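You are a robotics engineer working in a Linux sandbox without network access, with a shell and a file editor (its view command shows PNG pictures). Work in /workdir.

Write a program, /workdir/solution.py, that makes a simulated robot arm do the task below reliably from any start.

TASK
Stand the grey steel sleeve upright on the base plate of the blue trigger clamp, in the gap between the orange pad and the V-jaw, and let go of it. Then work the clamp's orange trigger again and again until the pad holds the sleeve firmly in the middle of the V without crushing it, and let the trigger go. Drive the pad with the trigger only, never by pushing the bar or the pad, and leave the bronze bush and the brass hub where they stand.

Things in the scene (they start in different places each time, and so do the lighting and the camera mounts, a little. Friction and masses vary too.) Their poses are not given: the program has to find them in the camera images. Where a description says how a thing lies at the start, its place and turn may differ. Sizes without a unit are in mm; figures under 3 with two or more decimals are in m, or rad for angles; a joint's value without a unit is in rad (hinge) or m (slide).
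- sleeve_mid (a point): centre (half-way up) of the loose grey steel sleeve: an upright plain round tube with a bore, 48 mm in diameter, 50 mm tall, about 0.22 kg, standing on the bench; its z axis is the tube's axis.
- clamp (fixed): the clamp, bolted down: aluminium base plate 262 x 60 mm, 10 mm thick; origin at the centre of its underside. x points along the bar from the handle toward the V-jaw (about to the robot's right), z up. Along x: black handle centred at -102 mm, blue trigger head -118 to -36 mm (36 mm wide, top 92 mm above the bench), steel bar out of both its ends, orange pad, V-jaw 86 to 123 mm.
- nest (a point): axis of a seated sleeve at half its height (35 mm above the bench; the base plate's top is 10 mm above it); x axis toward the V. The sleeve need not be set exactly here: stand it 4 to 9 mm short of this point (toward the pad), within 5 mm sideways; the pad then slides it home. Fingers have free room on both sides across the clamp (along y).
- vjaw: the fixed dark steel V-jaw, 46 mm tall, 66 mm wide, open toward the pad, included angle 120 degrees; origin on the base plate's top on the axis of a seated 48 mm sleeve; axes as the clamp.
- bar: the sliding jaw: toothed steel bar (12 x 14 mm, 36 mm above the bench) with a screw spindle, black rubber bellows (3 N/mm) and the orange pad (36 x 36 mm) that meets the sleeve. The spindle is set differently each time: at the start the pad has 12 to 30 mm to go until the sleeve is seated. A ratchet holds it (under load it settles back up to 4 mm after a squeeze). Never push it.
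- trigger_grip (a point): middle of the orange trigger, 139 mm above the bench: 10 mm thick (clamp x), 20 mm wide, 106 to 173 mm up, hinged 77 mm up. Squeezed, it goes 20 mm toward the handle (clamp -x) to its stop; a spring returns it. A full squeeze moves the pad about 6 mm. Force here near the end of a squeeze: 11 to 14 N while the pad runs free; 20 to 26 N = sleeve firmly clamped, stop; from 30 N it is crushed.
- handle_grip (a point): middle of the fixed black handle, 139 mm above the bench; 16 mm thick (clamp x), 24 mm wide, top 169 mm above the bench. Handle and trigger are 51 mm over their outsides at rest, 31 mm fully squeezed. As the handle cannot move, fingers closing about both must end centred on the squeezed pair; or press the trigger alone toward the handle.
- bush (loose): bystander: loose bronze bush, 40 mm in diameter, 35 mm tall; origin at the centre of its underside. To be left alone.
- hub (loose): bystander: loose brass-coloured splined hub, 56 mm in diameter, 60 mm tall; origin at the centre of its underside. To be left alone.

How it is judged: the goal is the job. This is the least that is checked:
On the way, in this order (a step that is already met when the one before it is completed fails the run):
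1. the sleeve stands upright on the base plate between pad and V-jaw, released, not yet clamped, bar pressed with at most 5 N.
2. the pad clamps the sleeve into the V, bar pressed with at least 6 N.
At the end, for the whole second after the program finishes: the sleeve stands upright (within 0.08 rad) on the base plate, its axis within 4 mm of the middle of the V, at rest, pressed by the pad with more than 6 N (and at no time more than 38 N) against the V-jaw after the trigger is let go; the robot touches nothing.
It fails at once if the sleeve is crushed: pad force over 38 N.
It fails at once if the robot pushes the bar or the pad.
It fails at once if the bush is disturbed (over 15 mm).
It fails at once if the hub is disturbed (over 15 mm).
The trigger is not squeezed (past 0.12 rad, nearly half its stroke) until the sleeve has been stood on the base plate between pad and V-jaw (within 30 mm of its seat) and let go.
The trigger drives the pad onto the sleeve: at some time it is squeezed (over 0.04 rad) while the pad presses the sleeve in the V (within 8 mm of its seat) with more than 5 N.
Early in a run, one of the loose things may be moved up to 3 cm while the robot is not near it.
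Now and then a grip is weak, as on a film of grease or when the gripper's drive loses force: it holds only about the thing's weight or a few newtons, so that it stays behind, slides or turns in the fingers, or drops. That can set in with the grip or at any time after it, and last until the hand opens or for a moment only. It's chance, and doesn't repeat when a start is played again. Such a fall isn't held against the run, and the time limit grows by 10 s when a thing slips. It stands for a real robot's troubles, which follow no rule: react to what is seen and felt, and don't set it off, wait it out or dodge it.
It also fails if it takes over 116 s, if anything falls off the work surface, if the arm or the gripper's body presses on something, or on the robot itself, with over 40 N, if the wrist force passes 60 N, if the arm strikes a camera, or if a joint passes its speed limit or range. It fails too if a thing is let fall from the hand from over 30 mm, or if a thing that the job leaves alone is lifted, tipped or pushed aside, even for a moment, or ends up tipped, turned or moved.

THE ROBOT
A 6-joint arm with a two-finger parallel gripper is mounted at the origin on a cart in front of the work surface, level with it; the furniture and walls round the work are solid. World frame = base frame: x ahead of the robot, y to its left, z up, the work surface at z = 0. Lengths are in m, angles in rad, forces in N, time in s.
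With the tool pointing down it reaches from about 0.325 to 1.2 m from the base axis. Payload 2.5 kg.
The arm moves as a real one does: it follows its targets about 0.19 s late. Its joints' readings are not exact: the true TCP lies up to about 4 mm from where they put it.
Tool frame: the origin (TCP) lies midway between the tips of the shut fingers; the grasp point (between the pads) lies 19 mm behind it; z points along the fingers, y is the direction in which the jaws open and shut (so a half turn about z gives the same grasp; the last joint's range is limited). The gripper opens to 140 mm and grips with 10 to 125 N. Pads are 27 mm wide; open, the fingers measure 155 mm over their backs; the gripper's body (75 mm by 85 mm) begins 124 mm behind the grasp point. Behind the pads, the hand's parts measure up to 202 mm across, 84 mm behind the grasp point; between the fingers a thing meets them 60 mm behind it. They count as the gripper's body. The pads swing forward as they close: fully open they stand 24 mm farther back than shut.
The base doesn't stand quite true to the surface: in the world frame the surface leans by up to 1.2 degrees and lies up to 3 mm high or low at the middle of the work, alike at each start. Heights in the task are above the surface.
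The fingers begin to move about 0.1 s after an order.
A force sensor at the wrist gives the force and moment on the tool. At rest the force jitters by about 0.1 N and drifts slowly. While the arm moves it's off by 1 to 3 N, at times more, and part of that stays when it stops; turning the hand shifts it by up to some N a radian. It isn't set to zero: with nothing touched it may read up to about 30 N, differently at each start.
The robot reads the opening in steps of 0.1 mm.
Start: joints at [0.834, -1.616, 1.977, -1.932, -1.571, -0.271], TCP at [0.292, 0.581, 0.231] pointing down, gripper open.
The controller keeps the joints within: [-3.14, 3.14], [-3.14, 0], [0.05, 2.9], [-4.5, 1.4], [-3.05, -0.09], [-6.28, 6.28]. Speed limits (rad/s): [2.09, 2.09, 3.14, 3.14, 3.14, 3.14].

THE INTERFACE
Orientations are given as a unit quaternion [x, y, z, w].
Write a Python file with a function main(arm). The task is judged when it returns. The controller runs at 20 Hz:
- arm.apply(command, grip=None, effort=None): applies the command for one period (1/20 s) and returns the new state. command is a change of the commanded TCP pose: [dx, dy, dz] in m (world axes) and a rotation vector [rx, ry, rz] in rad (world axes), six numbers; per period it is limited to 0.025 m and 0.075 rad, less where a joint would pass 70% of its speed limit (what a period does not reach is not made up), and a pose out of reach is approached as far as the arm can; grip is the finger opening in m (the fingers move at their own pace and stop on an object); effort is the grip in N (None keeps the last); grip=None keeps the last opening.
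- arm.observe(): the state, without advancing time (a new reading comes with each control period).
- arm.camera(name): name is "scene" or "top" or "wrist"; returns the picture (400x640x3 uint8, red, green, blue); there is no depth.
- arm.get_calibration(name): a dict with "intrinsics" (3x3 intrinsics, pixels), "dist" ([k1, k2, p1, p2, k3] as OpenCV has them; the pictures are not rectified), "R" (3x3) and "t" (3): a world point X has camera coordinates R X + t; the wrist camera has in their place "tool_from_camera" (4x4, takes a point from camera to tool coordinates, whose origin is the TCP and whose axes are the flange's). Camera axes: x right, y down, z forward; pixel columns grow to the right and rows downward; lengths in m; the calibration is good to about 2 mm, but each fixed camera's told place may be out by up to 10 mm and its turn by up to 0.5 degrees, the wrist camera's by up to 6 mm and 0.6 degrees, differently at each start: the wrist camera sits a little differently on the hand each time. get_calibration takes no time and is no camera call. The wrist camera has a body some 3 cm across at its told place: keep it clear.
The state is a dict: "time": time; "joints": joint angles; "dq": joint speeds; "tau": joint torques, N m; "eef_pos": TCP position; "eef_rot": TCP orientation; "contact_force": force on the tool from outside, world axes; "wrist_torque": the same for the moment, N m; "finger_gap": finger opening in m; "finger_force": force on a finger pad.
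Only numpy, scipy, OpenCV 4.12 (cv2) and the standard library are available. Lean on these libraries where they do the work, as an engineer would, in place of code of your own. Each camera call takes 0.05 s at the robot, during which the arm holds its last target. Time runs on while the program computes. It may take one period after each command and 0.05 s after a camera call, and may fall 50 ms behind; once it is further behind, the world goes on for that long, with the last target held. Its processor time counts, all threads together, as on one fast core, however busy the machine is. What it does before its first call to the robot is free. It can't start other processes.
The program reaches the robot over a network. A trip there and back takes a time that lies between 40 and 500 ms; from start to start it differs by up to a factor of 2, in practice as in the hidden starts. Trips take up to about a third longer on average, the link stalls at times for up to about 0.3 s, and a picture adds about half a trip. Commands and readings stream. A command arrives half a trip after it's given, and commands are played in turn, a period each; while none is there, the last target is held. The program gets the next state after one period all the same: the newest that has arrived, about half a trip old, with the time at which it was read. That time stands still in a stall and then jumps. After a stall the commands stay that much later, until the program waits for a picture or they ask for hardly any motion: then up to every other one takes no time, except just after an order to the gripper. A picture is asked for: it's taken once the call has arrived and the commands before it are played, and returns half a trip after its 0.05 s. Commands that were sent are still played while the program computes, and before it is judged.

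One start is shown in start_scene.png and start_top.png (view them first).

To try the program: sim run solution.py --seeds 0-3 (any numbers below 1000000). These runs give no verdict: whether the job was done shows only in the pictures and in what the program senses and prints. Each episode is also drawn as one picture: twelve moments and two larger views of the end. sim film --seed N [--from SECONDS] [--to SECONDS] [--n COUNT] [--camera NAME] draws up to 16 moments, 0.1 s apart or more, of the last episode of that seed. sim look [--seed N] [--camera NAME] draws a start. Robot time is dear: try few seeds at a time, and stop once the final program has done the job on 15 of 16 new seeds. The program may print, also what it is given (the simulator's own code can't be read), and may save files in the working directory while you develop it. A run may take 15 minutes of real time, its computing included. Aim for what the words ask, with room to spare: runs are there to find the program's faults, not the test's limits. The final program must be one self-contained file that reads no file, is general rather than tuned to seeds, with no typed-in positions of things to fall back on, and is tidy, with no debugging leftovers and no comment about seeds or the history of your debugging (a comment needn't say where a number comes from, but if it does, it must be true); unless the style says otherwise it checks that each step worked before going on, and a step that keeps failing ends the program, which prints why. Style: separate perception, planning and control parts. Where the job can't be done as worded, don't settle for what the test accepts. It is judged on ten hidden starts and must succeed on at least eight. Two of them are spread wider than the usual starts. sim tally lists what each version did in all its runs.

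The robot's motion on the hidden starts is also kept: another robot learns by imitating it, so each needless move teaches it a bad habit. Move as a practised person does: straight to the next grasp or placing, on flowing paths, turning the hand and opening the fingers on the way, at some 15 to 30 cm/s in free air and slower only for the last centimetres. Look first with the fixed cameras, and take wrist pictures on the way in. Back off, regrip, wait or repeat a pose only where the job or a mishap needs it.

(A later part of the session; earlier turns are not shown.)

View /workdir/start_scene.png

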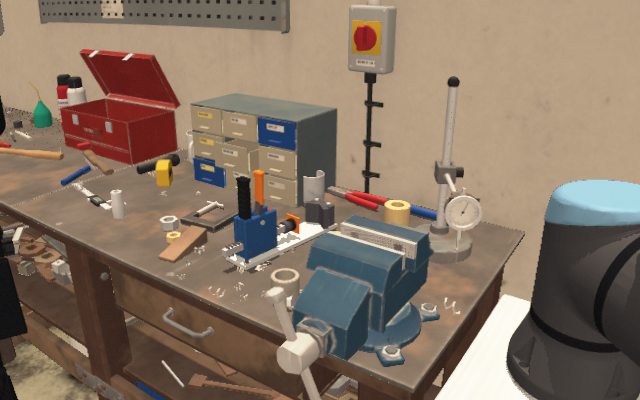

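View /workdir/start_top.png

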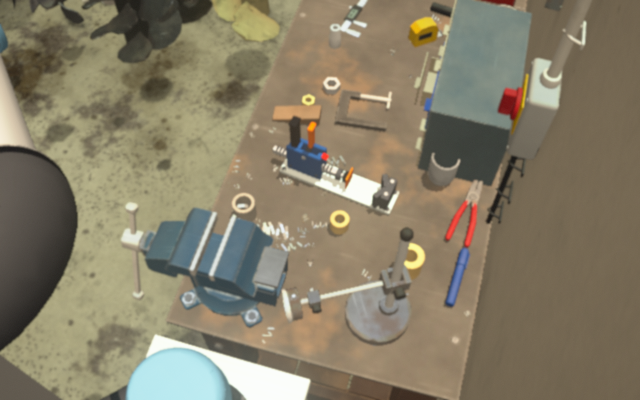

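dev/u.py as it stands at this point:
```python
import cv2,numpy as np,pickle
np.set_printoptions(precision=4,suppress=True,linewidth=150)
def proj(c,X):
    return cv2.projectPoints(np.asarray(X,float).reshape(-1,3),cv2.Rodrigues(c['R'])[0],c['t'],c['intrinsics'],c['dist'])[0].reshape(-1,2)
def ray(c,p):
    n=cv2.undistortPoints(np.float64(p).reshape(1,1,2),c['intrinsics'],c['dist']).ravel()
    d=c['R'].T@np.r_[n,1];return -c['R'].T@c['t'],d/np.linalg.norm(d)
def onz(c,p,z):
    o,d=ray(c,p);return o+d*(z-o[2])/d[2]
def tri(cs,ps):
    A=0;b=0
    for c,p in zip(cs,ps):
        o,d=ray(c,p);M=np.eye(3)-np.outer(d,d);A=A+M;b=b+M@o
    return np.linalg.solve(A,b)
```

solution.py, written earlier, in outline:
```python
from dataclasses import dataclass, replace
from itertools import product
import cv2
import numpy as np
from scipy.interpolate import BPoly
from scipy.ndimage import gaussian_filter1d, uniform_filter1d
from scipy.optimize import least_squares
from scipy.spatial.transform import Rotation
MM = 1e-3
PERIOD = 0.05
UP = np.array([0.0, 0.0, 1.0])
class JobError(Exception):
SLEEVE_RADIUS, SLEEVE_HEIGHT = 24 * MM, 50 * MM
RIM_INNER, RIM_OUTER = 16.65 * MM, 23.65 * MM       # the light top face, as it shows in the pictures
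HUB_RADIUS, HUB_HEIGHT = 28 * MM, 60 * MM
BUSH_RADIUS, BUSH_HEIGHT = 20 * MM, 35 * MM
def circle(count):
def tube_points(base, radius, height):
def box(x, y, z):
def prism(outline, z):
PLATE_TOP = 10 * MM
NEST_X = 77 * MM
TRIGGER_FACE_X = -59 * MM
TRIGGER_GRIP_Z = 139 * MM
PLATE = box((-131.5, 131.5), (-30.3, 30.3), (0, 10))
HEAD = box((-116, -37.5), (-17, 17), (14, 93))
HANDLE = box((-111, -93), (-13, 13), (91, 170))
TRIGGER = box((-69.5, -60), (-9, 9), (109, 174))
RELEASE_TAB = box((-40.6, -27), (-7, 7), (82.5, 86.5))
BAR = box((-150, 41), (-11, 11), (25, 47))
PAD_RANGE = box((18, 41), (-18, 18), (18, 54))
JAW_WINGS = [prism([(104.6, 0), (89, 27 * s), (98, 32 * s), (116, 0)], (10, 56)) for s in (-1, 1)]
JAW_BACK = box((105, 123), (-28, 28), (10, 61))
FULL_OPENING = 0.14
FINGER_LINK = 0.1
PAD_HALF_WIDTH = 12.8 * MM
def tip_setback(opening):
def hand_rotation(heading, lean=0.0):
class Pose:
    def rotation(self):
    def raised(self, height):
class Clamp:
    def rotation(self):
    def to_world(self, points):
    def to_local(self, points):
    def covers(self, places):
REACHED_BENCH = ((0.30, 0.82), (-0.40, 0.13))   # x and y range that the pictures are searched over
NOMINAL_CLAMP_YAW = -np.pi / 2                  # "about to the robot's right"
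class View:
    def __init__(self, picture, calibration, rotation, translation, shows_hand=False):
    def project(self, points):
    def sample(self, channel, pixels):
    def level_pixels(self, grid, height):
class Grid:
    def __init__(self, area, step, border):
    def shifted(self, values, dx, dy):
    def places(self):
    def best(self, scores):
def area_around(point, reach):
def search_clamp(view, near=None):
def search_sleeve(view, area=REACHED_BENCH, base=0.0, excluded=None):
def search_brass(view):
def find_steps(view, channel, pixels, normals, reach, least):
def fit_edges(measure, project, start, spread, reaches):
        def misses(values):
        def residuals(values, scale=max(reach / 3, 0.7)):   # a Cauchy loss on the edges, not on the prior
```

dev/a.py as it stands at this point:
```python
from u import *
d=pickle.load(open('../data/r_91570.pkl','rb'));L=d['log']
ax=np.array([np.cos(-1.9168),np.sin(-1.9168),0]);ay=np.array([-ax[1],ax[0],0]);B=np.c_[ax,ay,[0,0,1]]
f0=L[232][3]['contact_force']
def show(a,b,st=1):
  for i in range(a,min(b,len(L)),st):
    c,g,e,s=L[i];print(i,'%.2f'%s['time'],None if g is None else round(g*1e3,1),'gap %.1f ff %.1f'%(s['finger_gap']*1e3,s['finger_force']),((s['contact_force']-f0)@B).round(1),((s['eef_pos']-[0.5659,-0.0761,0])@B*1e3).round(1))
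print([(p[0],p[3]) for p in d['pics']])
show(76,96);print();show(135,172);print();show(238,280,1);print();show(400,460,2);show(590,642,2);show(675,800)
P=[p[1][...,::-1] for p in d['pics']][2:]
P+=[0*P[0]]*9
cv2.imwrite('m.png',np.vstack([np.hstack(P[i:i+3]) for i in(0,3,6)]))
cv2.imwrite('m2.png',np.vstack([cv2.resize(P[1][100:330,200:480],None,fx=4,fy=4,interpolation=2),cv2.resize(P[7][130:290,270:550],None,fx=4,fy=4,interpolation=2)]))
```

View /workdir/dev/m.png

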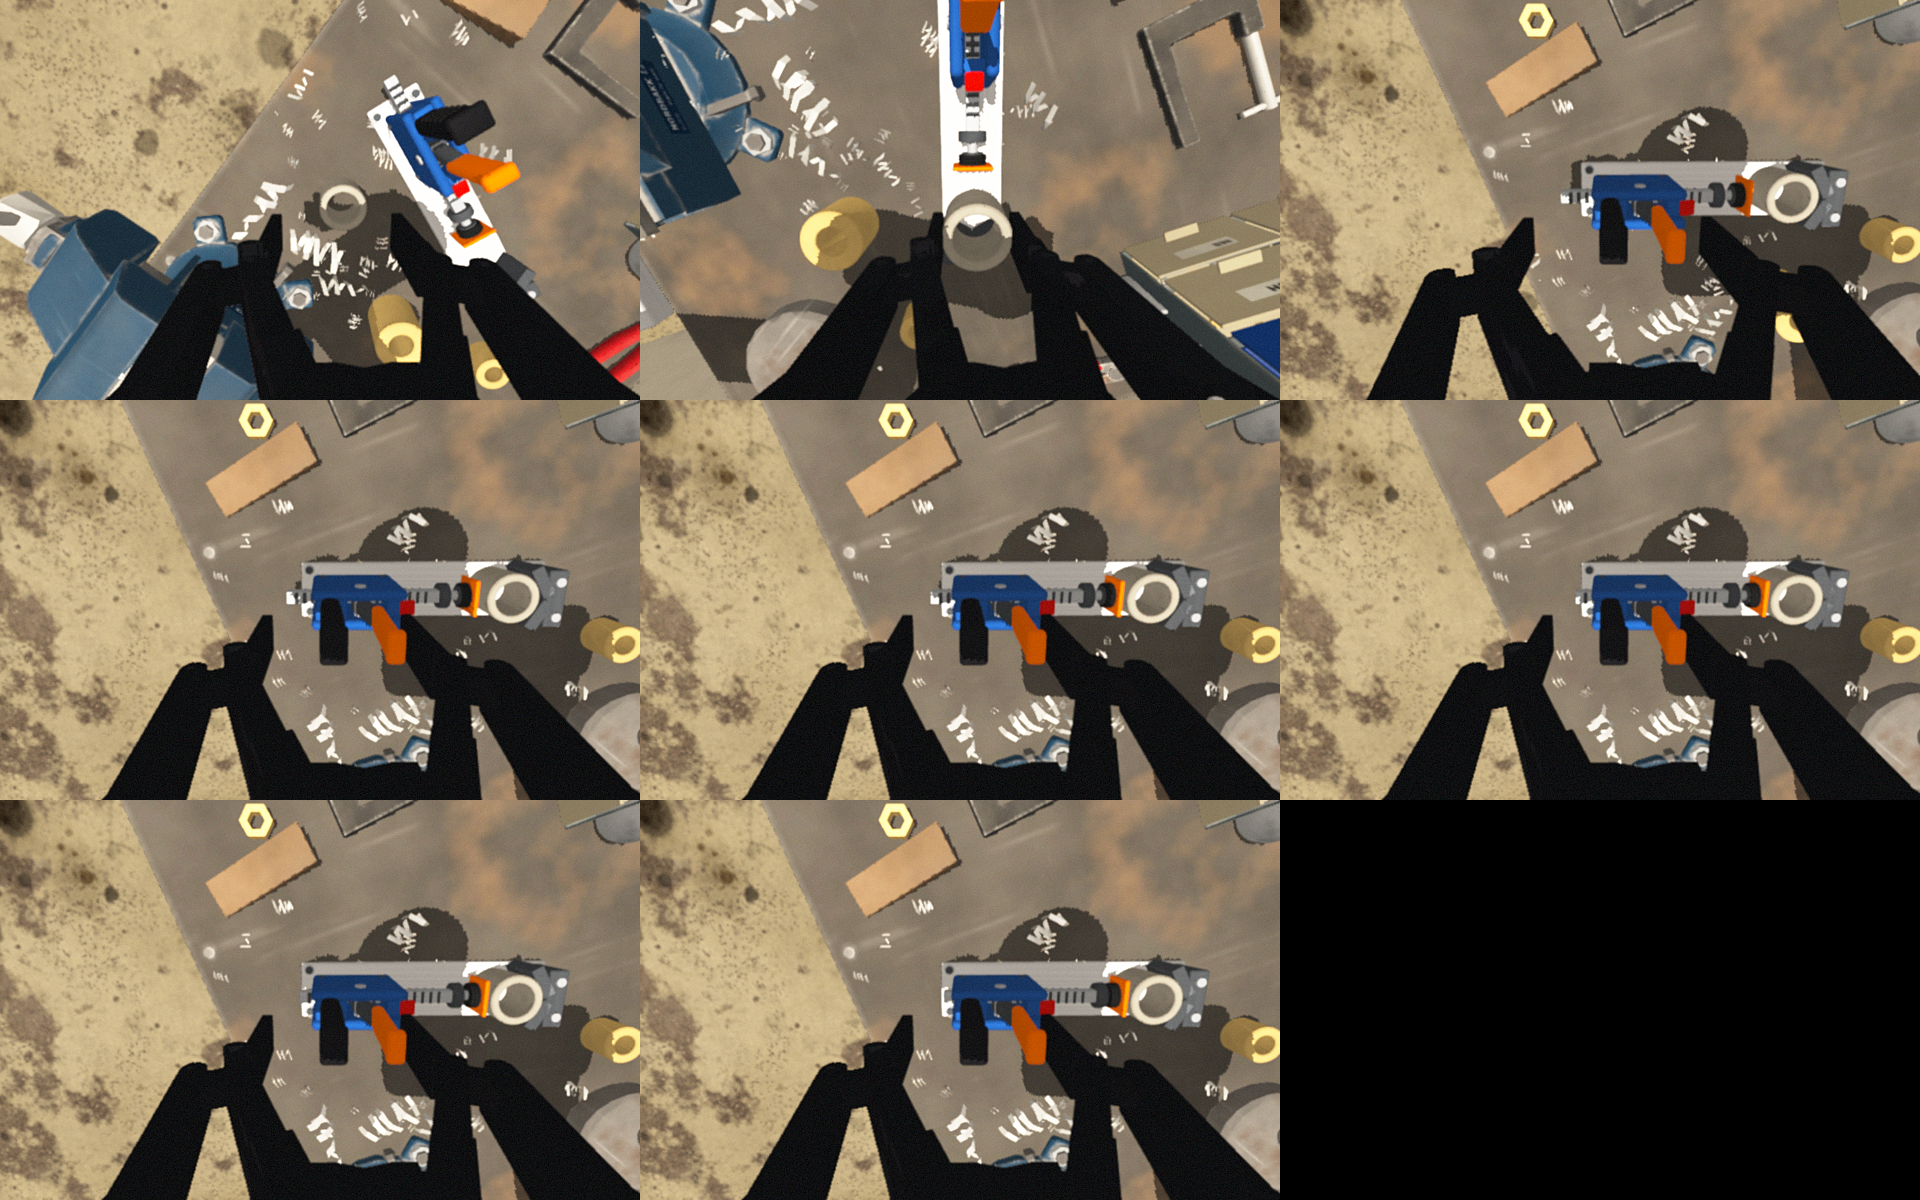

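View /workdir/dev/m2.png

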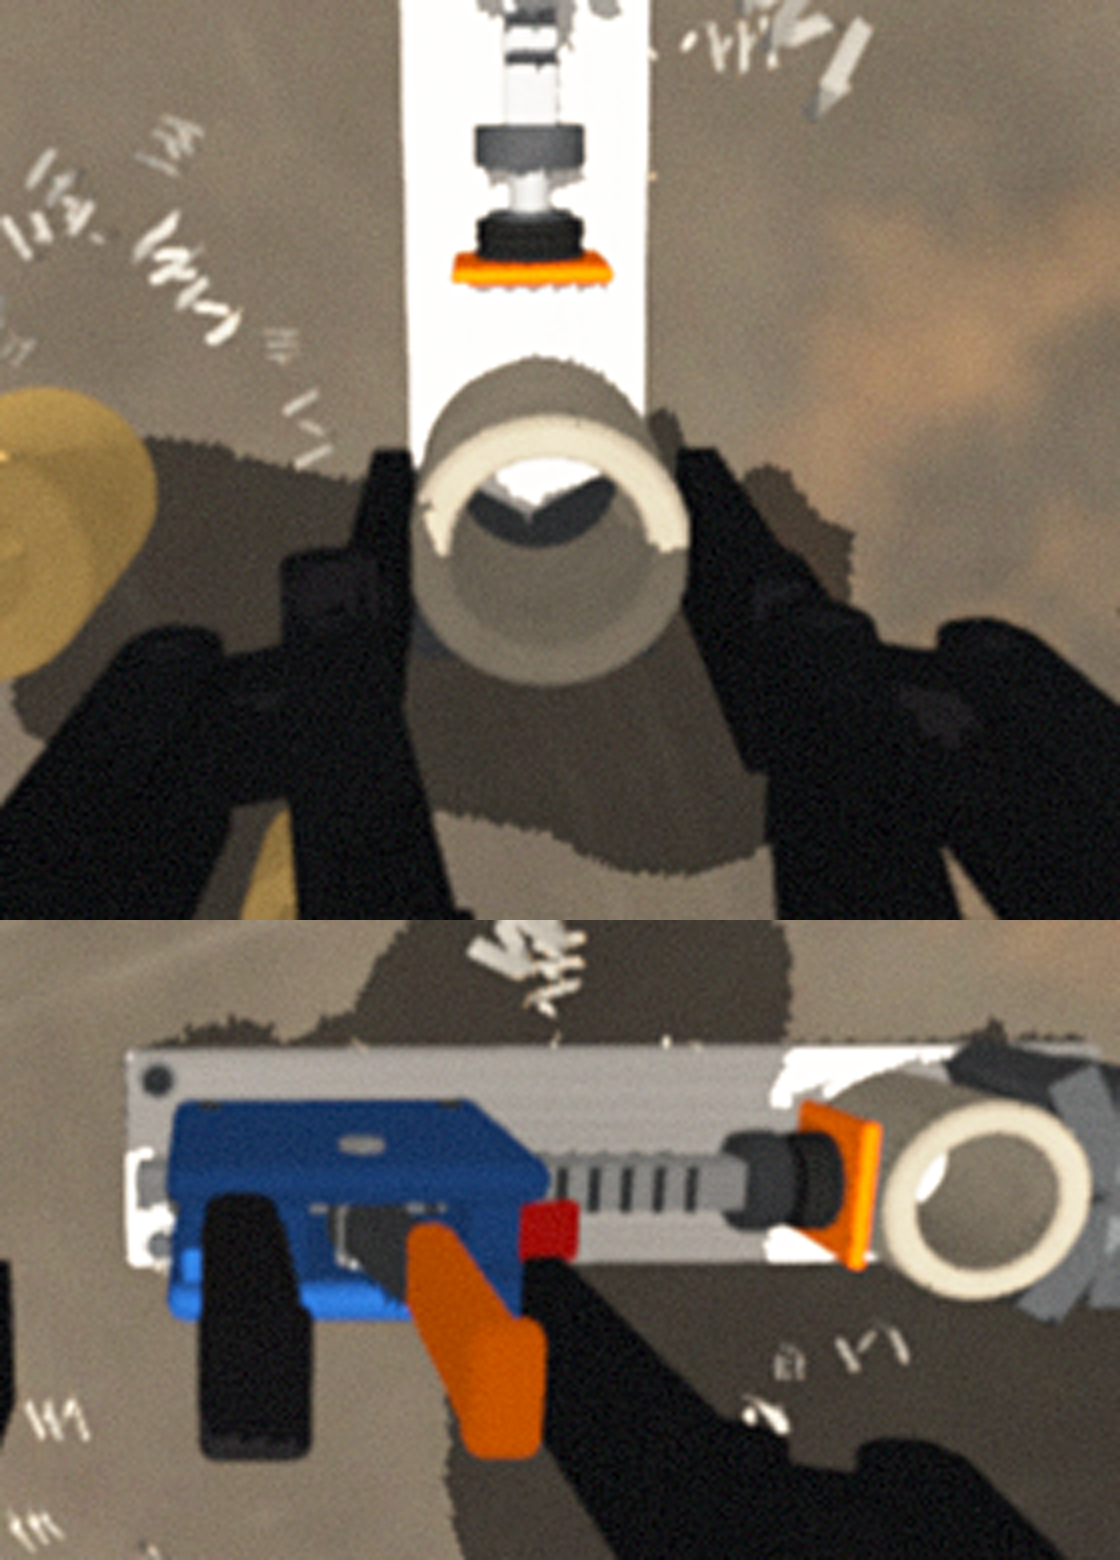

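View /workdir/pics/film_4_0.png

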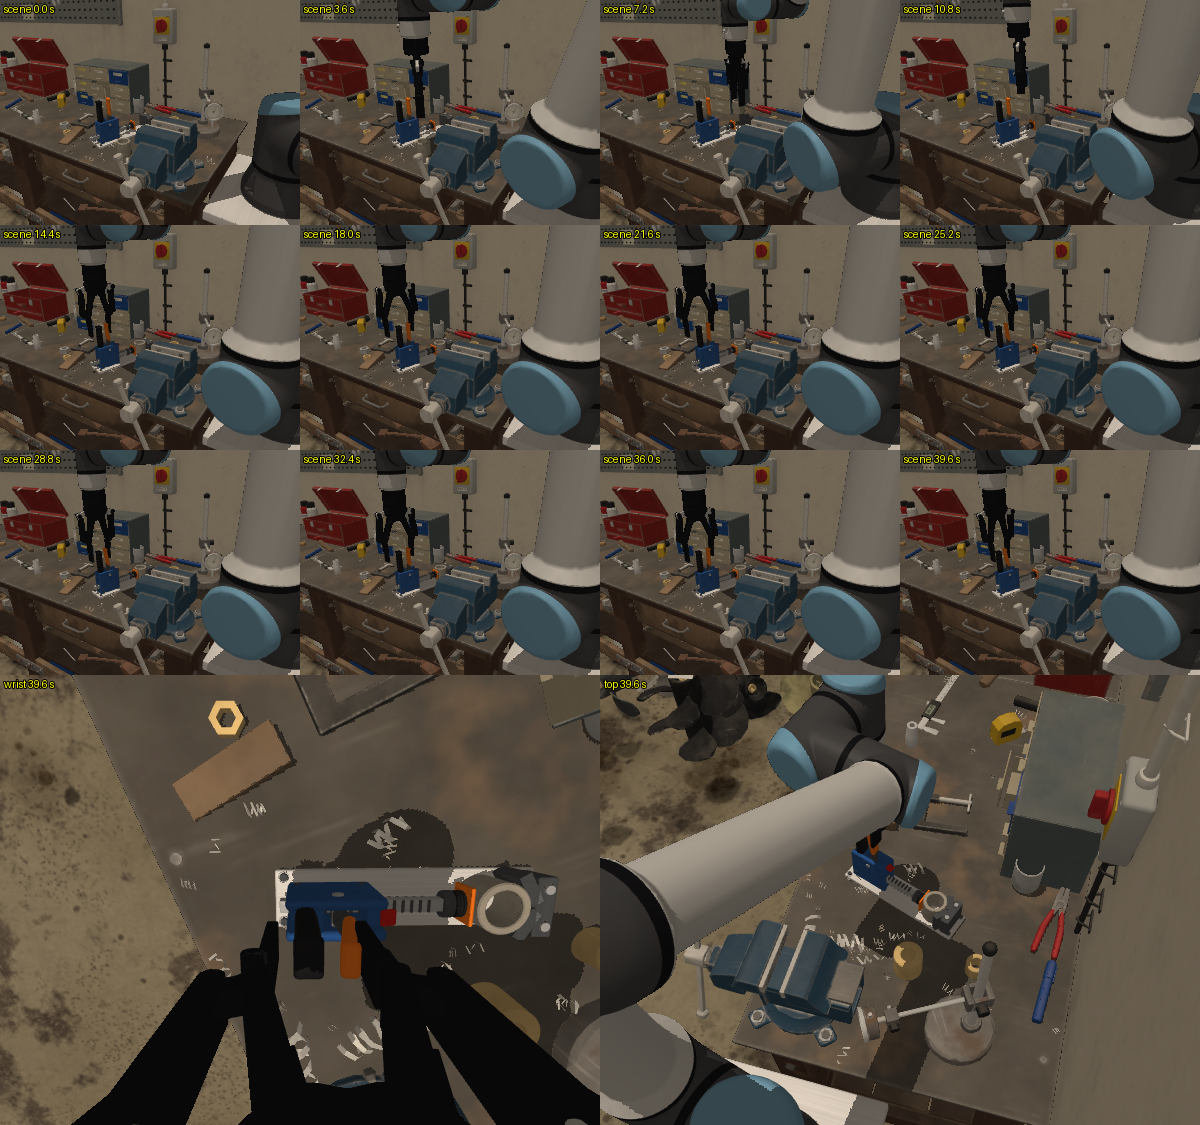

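```bash
cd /workdir/dev; cat > t6.py <<'E'
import sys,time;sys.path.insert(0,'..')
from u import *
from solution import *
d=pickle.load(open(sys.argv[1],'rb'));W=d['cal']['wrist'];P=d['pics'];M=calibrate_mount(P[1][1],W,.14)
c=d['cal']['top'];cl,_=search_clamp(View(P[0][1],c,c['R'],c['t']));rows=[]
for k,(n,im,s,i) in enumerate(P[4:]):
    v=wrist_view(im,W,M,Rotation.from_quat(s['eef_rot']),s['eef_pos'])
    if k==0: cl,_=fit_clamp(v,search_clamp(v,cl)[0],None)
    xs=np.arange(-160,110,.15);ys=np.arange(22,-22,-.15);X,Y=np.meshgrid(xs,ys)
    p=v.project(cl.to_world(np.c_[X.ravel(),Y.ravel(),0*X.ravel()+44]*MM)).reshape(*X.shape,2).astype(np.float32)
    o=cv2.remap(im[...,::-1],p,None,cv2.INTER_CUBIC)[50:-30].copy()
    for x in range(-160,110,10):cv2.line(o,(int((x+160)/.15),0),(int((x+160)/.15),25),(0,255,0));cv2.putText(o,str(x),(int((x+160)/.15)+2,14),0,.4,(0,255,0))
    rows.append(o);print(cl.to_local(fit_sleeve(v,search_sleeve(v,area_around(place_point(cl),.02),.01)[0])[0]))
cv2.imwrite('m.png',np.vstack(rows))
E
python3 t6.py ../data/r_91570.pkl; cat > a.py <<'E'
from u import *
d=pickle.load(open('../data/r_91570.pkl','rb'));L=d['log']
ax=np.array([np.cos(-1.9168),np.sin(-1.9168),0]);ay=np.array([-ax[1],ax[0],0]);B=np.c_[ax,ay,[0,0,1]]
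f0=L[232][3]['contact_force'];m0=L[232][3]['wrist_torque']
for a,b in((320,358),(490,545)):
  for i in range(a,b,2):
    c,g,e,s=L[i];print(i,'gap %.1f ff %.1f'%(s['finger_gap']*1e3,s['finger_force']),((s['contact_force']-f0)@B).round(1),((s['wrist_torque']-m0)@B).round(2))
E
python3 a.py; cd ..; sim film --seed 0 --from 23 --to 25.2 --n 4 --camera scene
```

View /workdir/dev/m.png

```text
[0.0704 0.0015 0.0114]
[0.0705 0.0015 0.0119]
[0.0705 0.0015 0.012 ]
[ 0.0739 -0.      0.0118]
[ 0.0739 -0.      0.0118]
[ 0.0739 -0.      0.0118]
320 gap 87.3 ff 0.0 [-0.1 -0.3 -0.3] [-0.   -0.   -0.01]
322 gap 85.0 ff 0.0 [-0.2 -0.1 -0.1] [-0.  0. -0.]
324 gap 81.5 ff 2.7 [ 4.4 -0.8  3.4] [-0.2  -1.77  0.02]
326 gap 79.2 ff 1.2 [2.4 0.  1.7] [ 0.05 -0.86  0.02]
328 gap 76.6 ff 2.3 [ 6.5 -1.1  4.5] [-0.41 -1.98 -0.04]
330 gap 73.0 ff 0.5 [ 0.3 -0.1  0.4] [ 0.08 -0.26  0.02]
332 gap 70.0 ff 1.6 [2.8 0.5 1.4] [ 0.23 -1.05  0.03]
334 gap 68.5 ff 0.8 [1.1 0.2 1.3] [ 0.11 -0.52  0.01]
336 gap 65.7 ff 3.9 [ 6.9 -2.8  6.8] [-0.94 -2.77 -0.08]
338 gap 62.7 ff 3.8 [ 6.7 -1.6  7.3] [-0.63 -2.69 -0.05]
340 gap 59.8 ff 4.5 [ 8.1 -2.3  9.1] [-0.86 -3.12 -0.06]
342 gap 56.7 ff 3.9 [ 6.5 -1.2  8.1] [-0.47 -2.61 -0.02]
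344 gap 53.7 ff 3.9 [ 6.3 -0.8  8.1] [-0.24 -2.5  -0.01]
346 gap 50.0 ff 6.8 [10.8 -0.5 12.5] [-0.12 -4.28  0.01]
348 gap 47.9 ff 5.4 [ 7.8 -2.3 13.2] [-0.87 -3.18 -0.05]
350 gap 45.0 ff 6.3 [10.  -1.3 13.2] [-0.53 -3.83 -0.03]
352 gap 44.2 ff 4.3 [5.7 0.4 9.8] [ 0.13 -2.38  0.02]
354 gap 44.2 ff 4.2 [ 5.7  0.2 10.1] [ 0.09 -2.35  0.01]
356 gap 44.2 ff 4.2 [ 5.8  0.2 10. ] [ 0.09 -2.35  0.02]
490 gap 88.0 ff 0.0 [-0.1  0.  -0.2] [ 0.   -0.01 -0.01]
492 gap 88.0 ff 0.0 [-0.1 -0.2 -0.1] [0. 0. 0.]
494 gap 86.1 ff 0.0 [-0.1  0.1 -0.1] [ 0.01  0.   -0.  ]
496 gap 84.2 ff 0.0 [-0.1 -0.2 -0.1] [ 0.    0.01 -0.  ]
498 gap 82.1 ff 0.0 [-0.2  0.  -0.1] [ 0.   -0.   -0.01]
500 gap 80.1 ff 0.8 [ 1.3 -0.1  1. ] [-0.01 -0.53  0.02]
502 gap 78.1 ff 0.9 [1.3 0.2 1.1] [ 0.1  -0.62  0.04]
504 gap 76.0 ff 0.9 [1.5 0.2 1. ] [ 0.11 -0.57  0.02]
506 gap 74.1 ff 1.7 [ 3.  -0.   2.3] [ 0.06 -1.18  0.02]
508 gap 72.2 ff 2.5 [ 4.7 -0.8  4.1] [-0.27 -1.76 -0.01]
510 gap 70.2 ff 2.3 [ 4.5 -0.9  4.2] [-0.22 -1.64 -0.  ]
512 gap 68.3 ff 2.9 [ 5.3 -1.   5.3] [-0.31 -2.07 -0.01]
514 gap 66.2 ff 4.4 [ 8.  -2.2  8.1] [-0.75 -3.17 -0.05]
516 gap 65.8 ff 6.0 [11.1 -2.6 11.1] [-0.78 -4.4  -0.05]
518 gap 65.8 ff 6.0 [11.1 -2.6 11.1] [-0.78 -4.4  -0.05]
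520 gap 60.2 ff 5.5 [ 9.5 -2.5 10.9] [-0.91 -3.77 -0.06]
522 gap 59.3 ff 5.7 [ 9.6 -2.  11.3] [-0.66 -3.86 -0.04]
524 gap 58.3 ff 6.8 [11.7 -3.8 14.5] [-1.37 -4.62 -0.09]
526 gap 56.3 ff 6.1 [10.1 -2.2 12.6] [-0.91 -4.05 -0.05]
528 gap 54.4 ff 6.9 [11.4 -3.7 15.3] [-1.28 -4.52 -0.09]
530 gap 52.4 ff 7.1 [11.6 -3.2 15.2] [-1.2  -4.56 -0.08]
532 gap 50.9 ff 8.5 [13.6 -2.3 17.4] [-0.8  -5.42 -0.02]
534 gap 48.4 ff 8.8 [13.4 -5.2 19.7] [-1.86 -5.39 -0.11]
536 gap 46.5 ff 9.4 [14.2 -5.1 21.7] [-1.96 -5.62 -0.11]
538 gap 44.5 ff 9.0 [13.1 -4.7 20.4] [-1.69 -5.23 -0.08]
540 gap 43.2 ff 8.3 [11.9 -3.8 18.4] [-1.39 -4.76 -0.07]
542 gap 43.2 ff 8.6 [12.1 -4.1 19.9] [-1.5  -4.87 -0.08]
544 gap 43.2 ff 8.6 [11.9 -4.2 20.1] [-1.52 -4.87 -0.07]
picture: /workdir/pics/part_0_0.png
```

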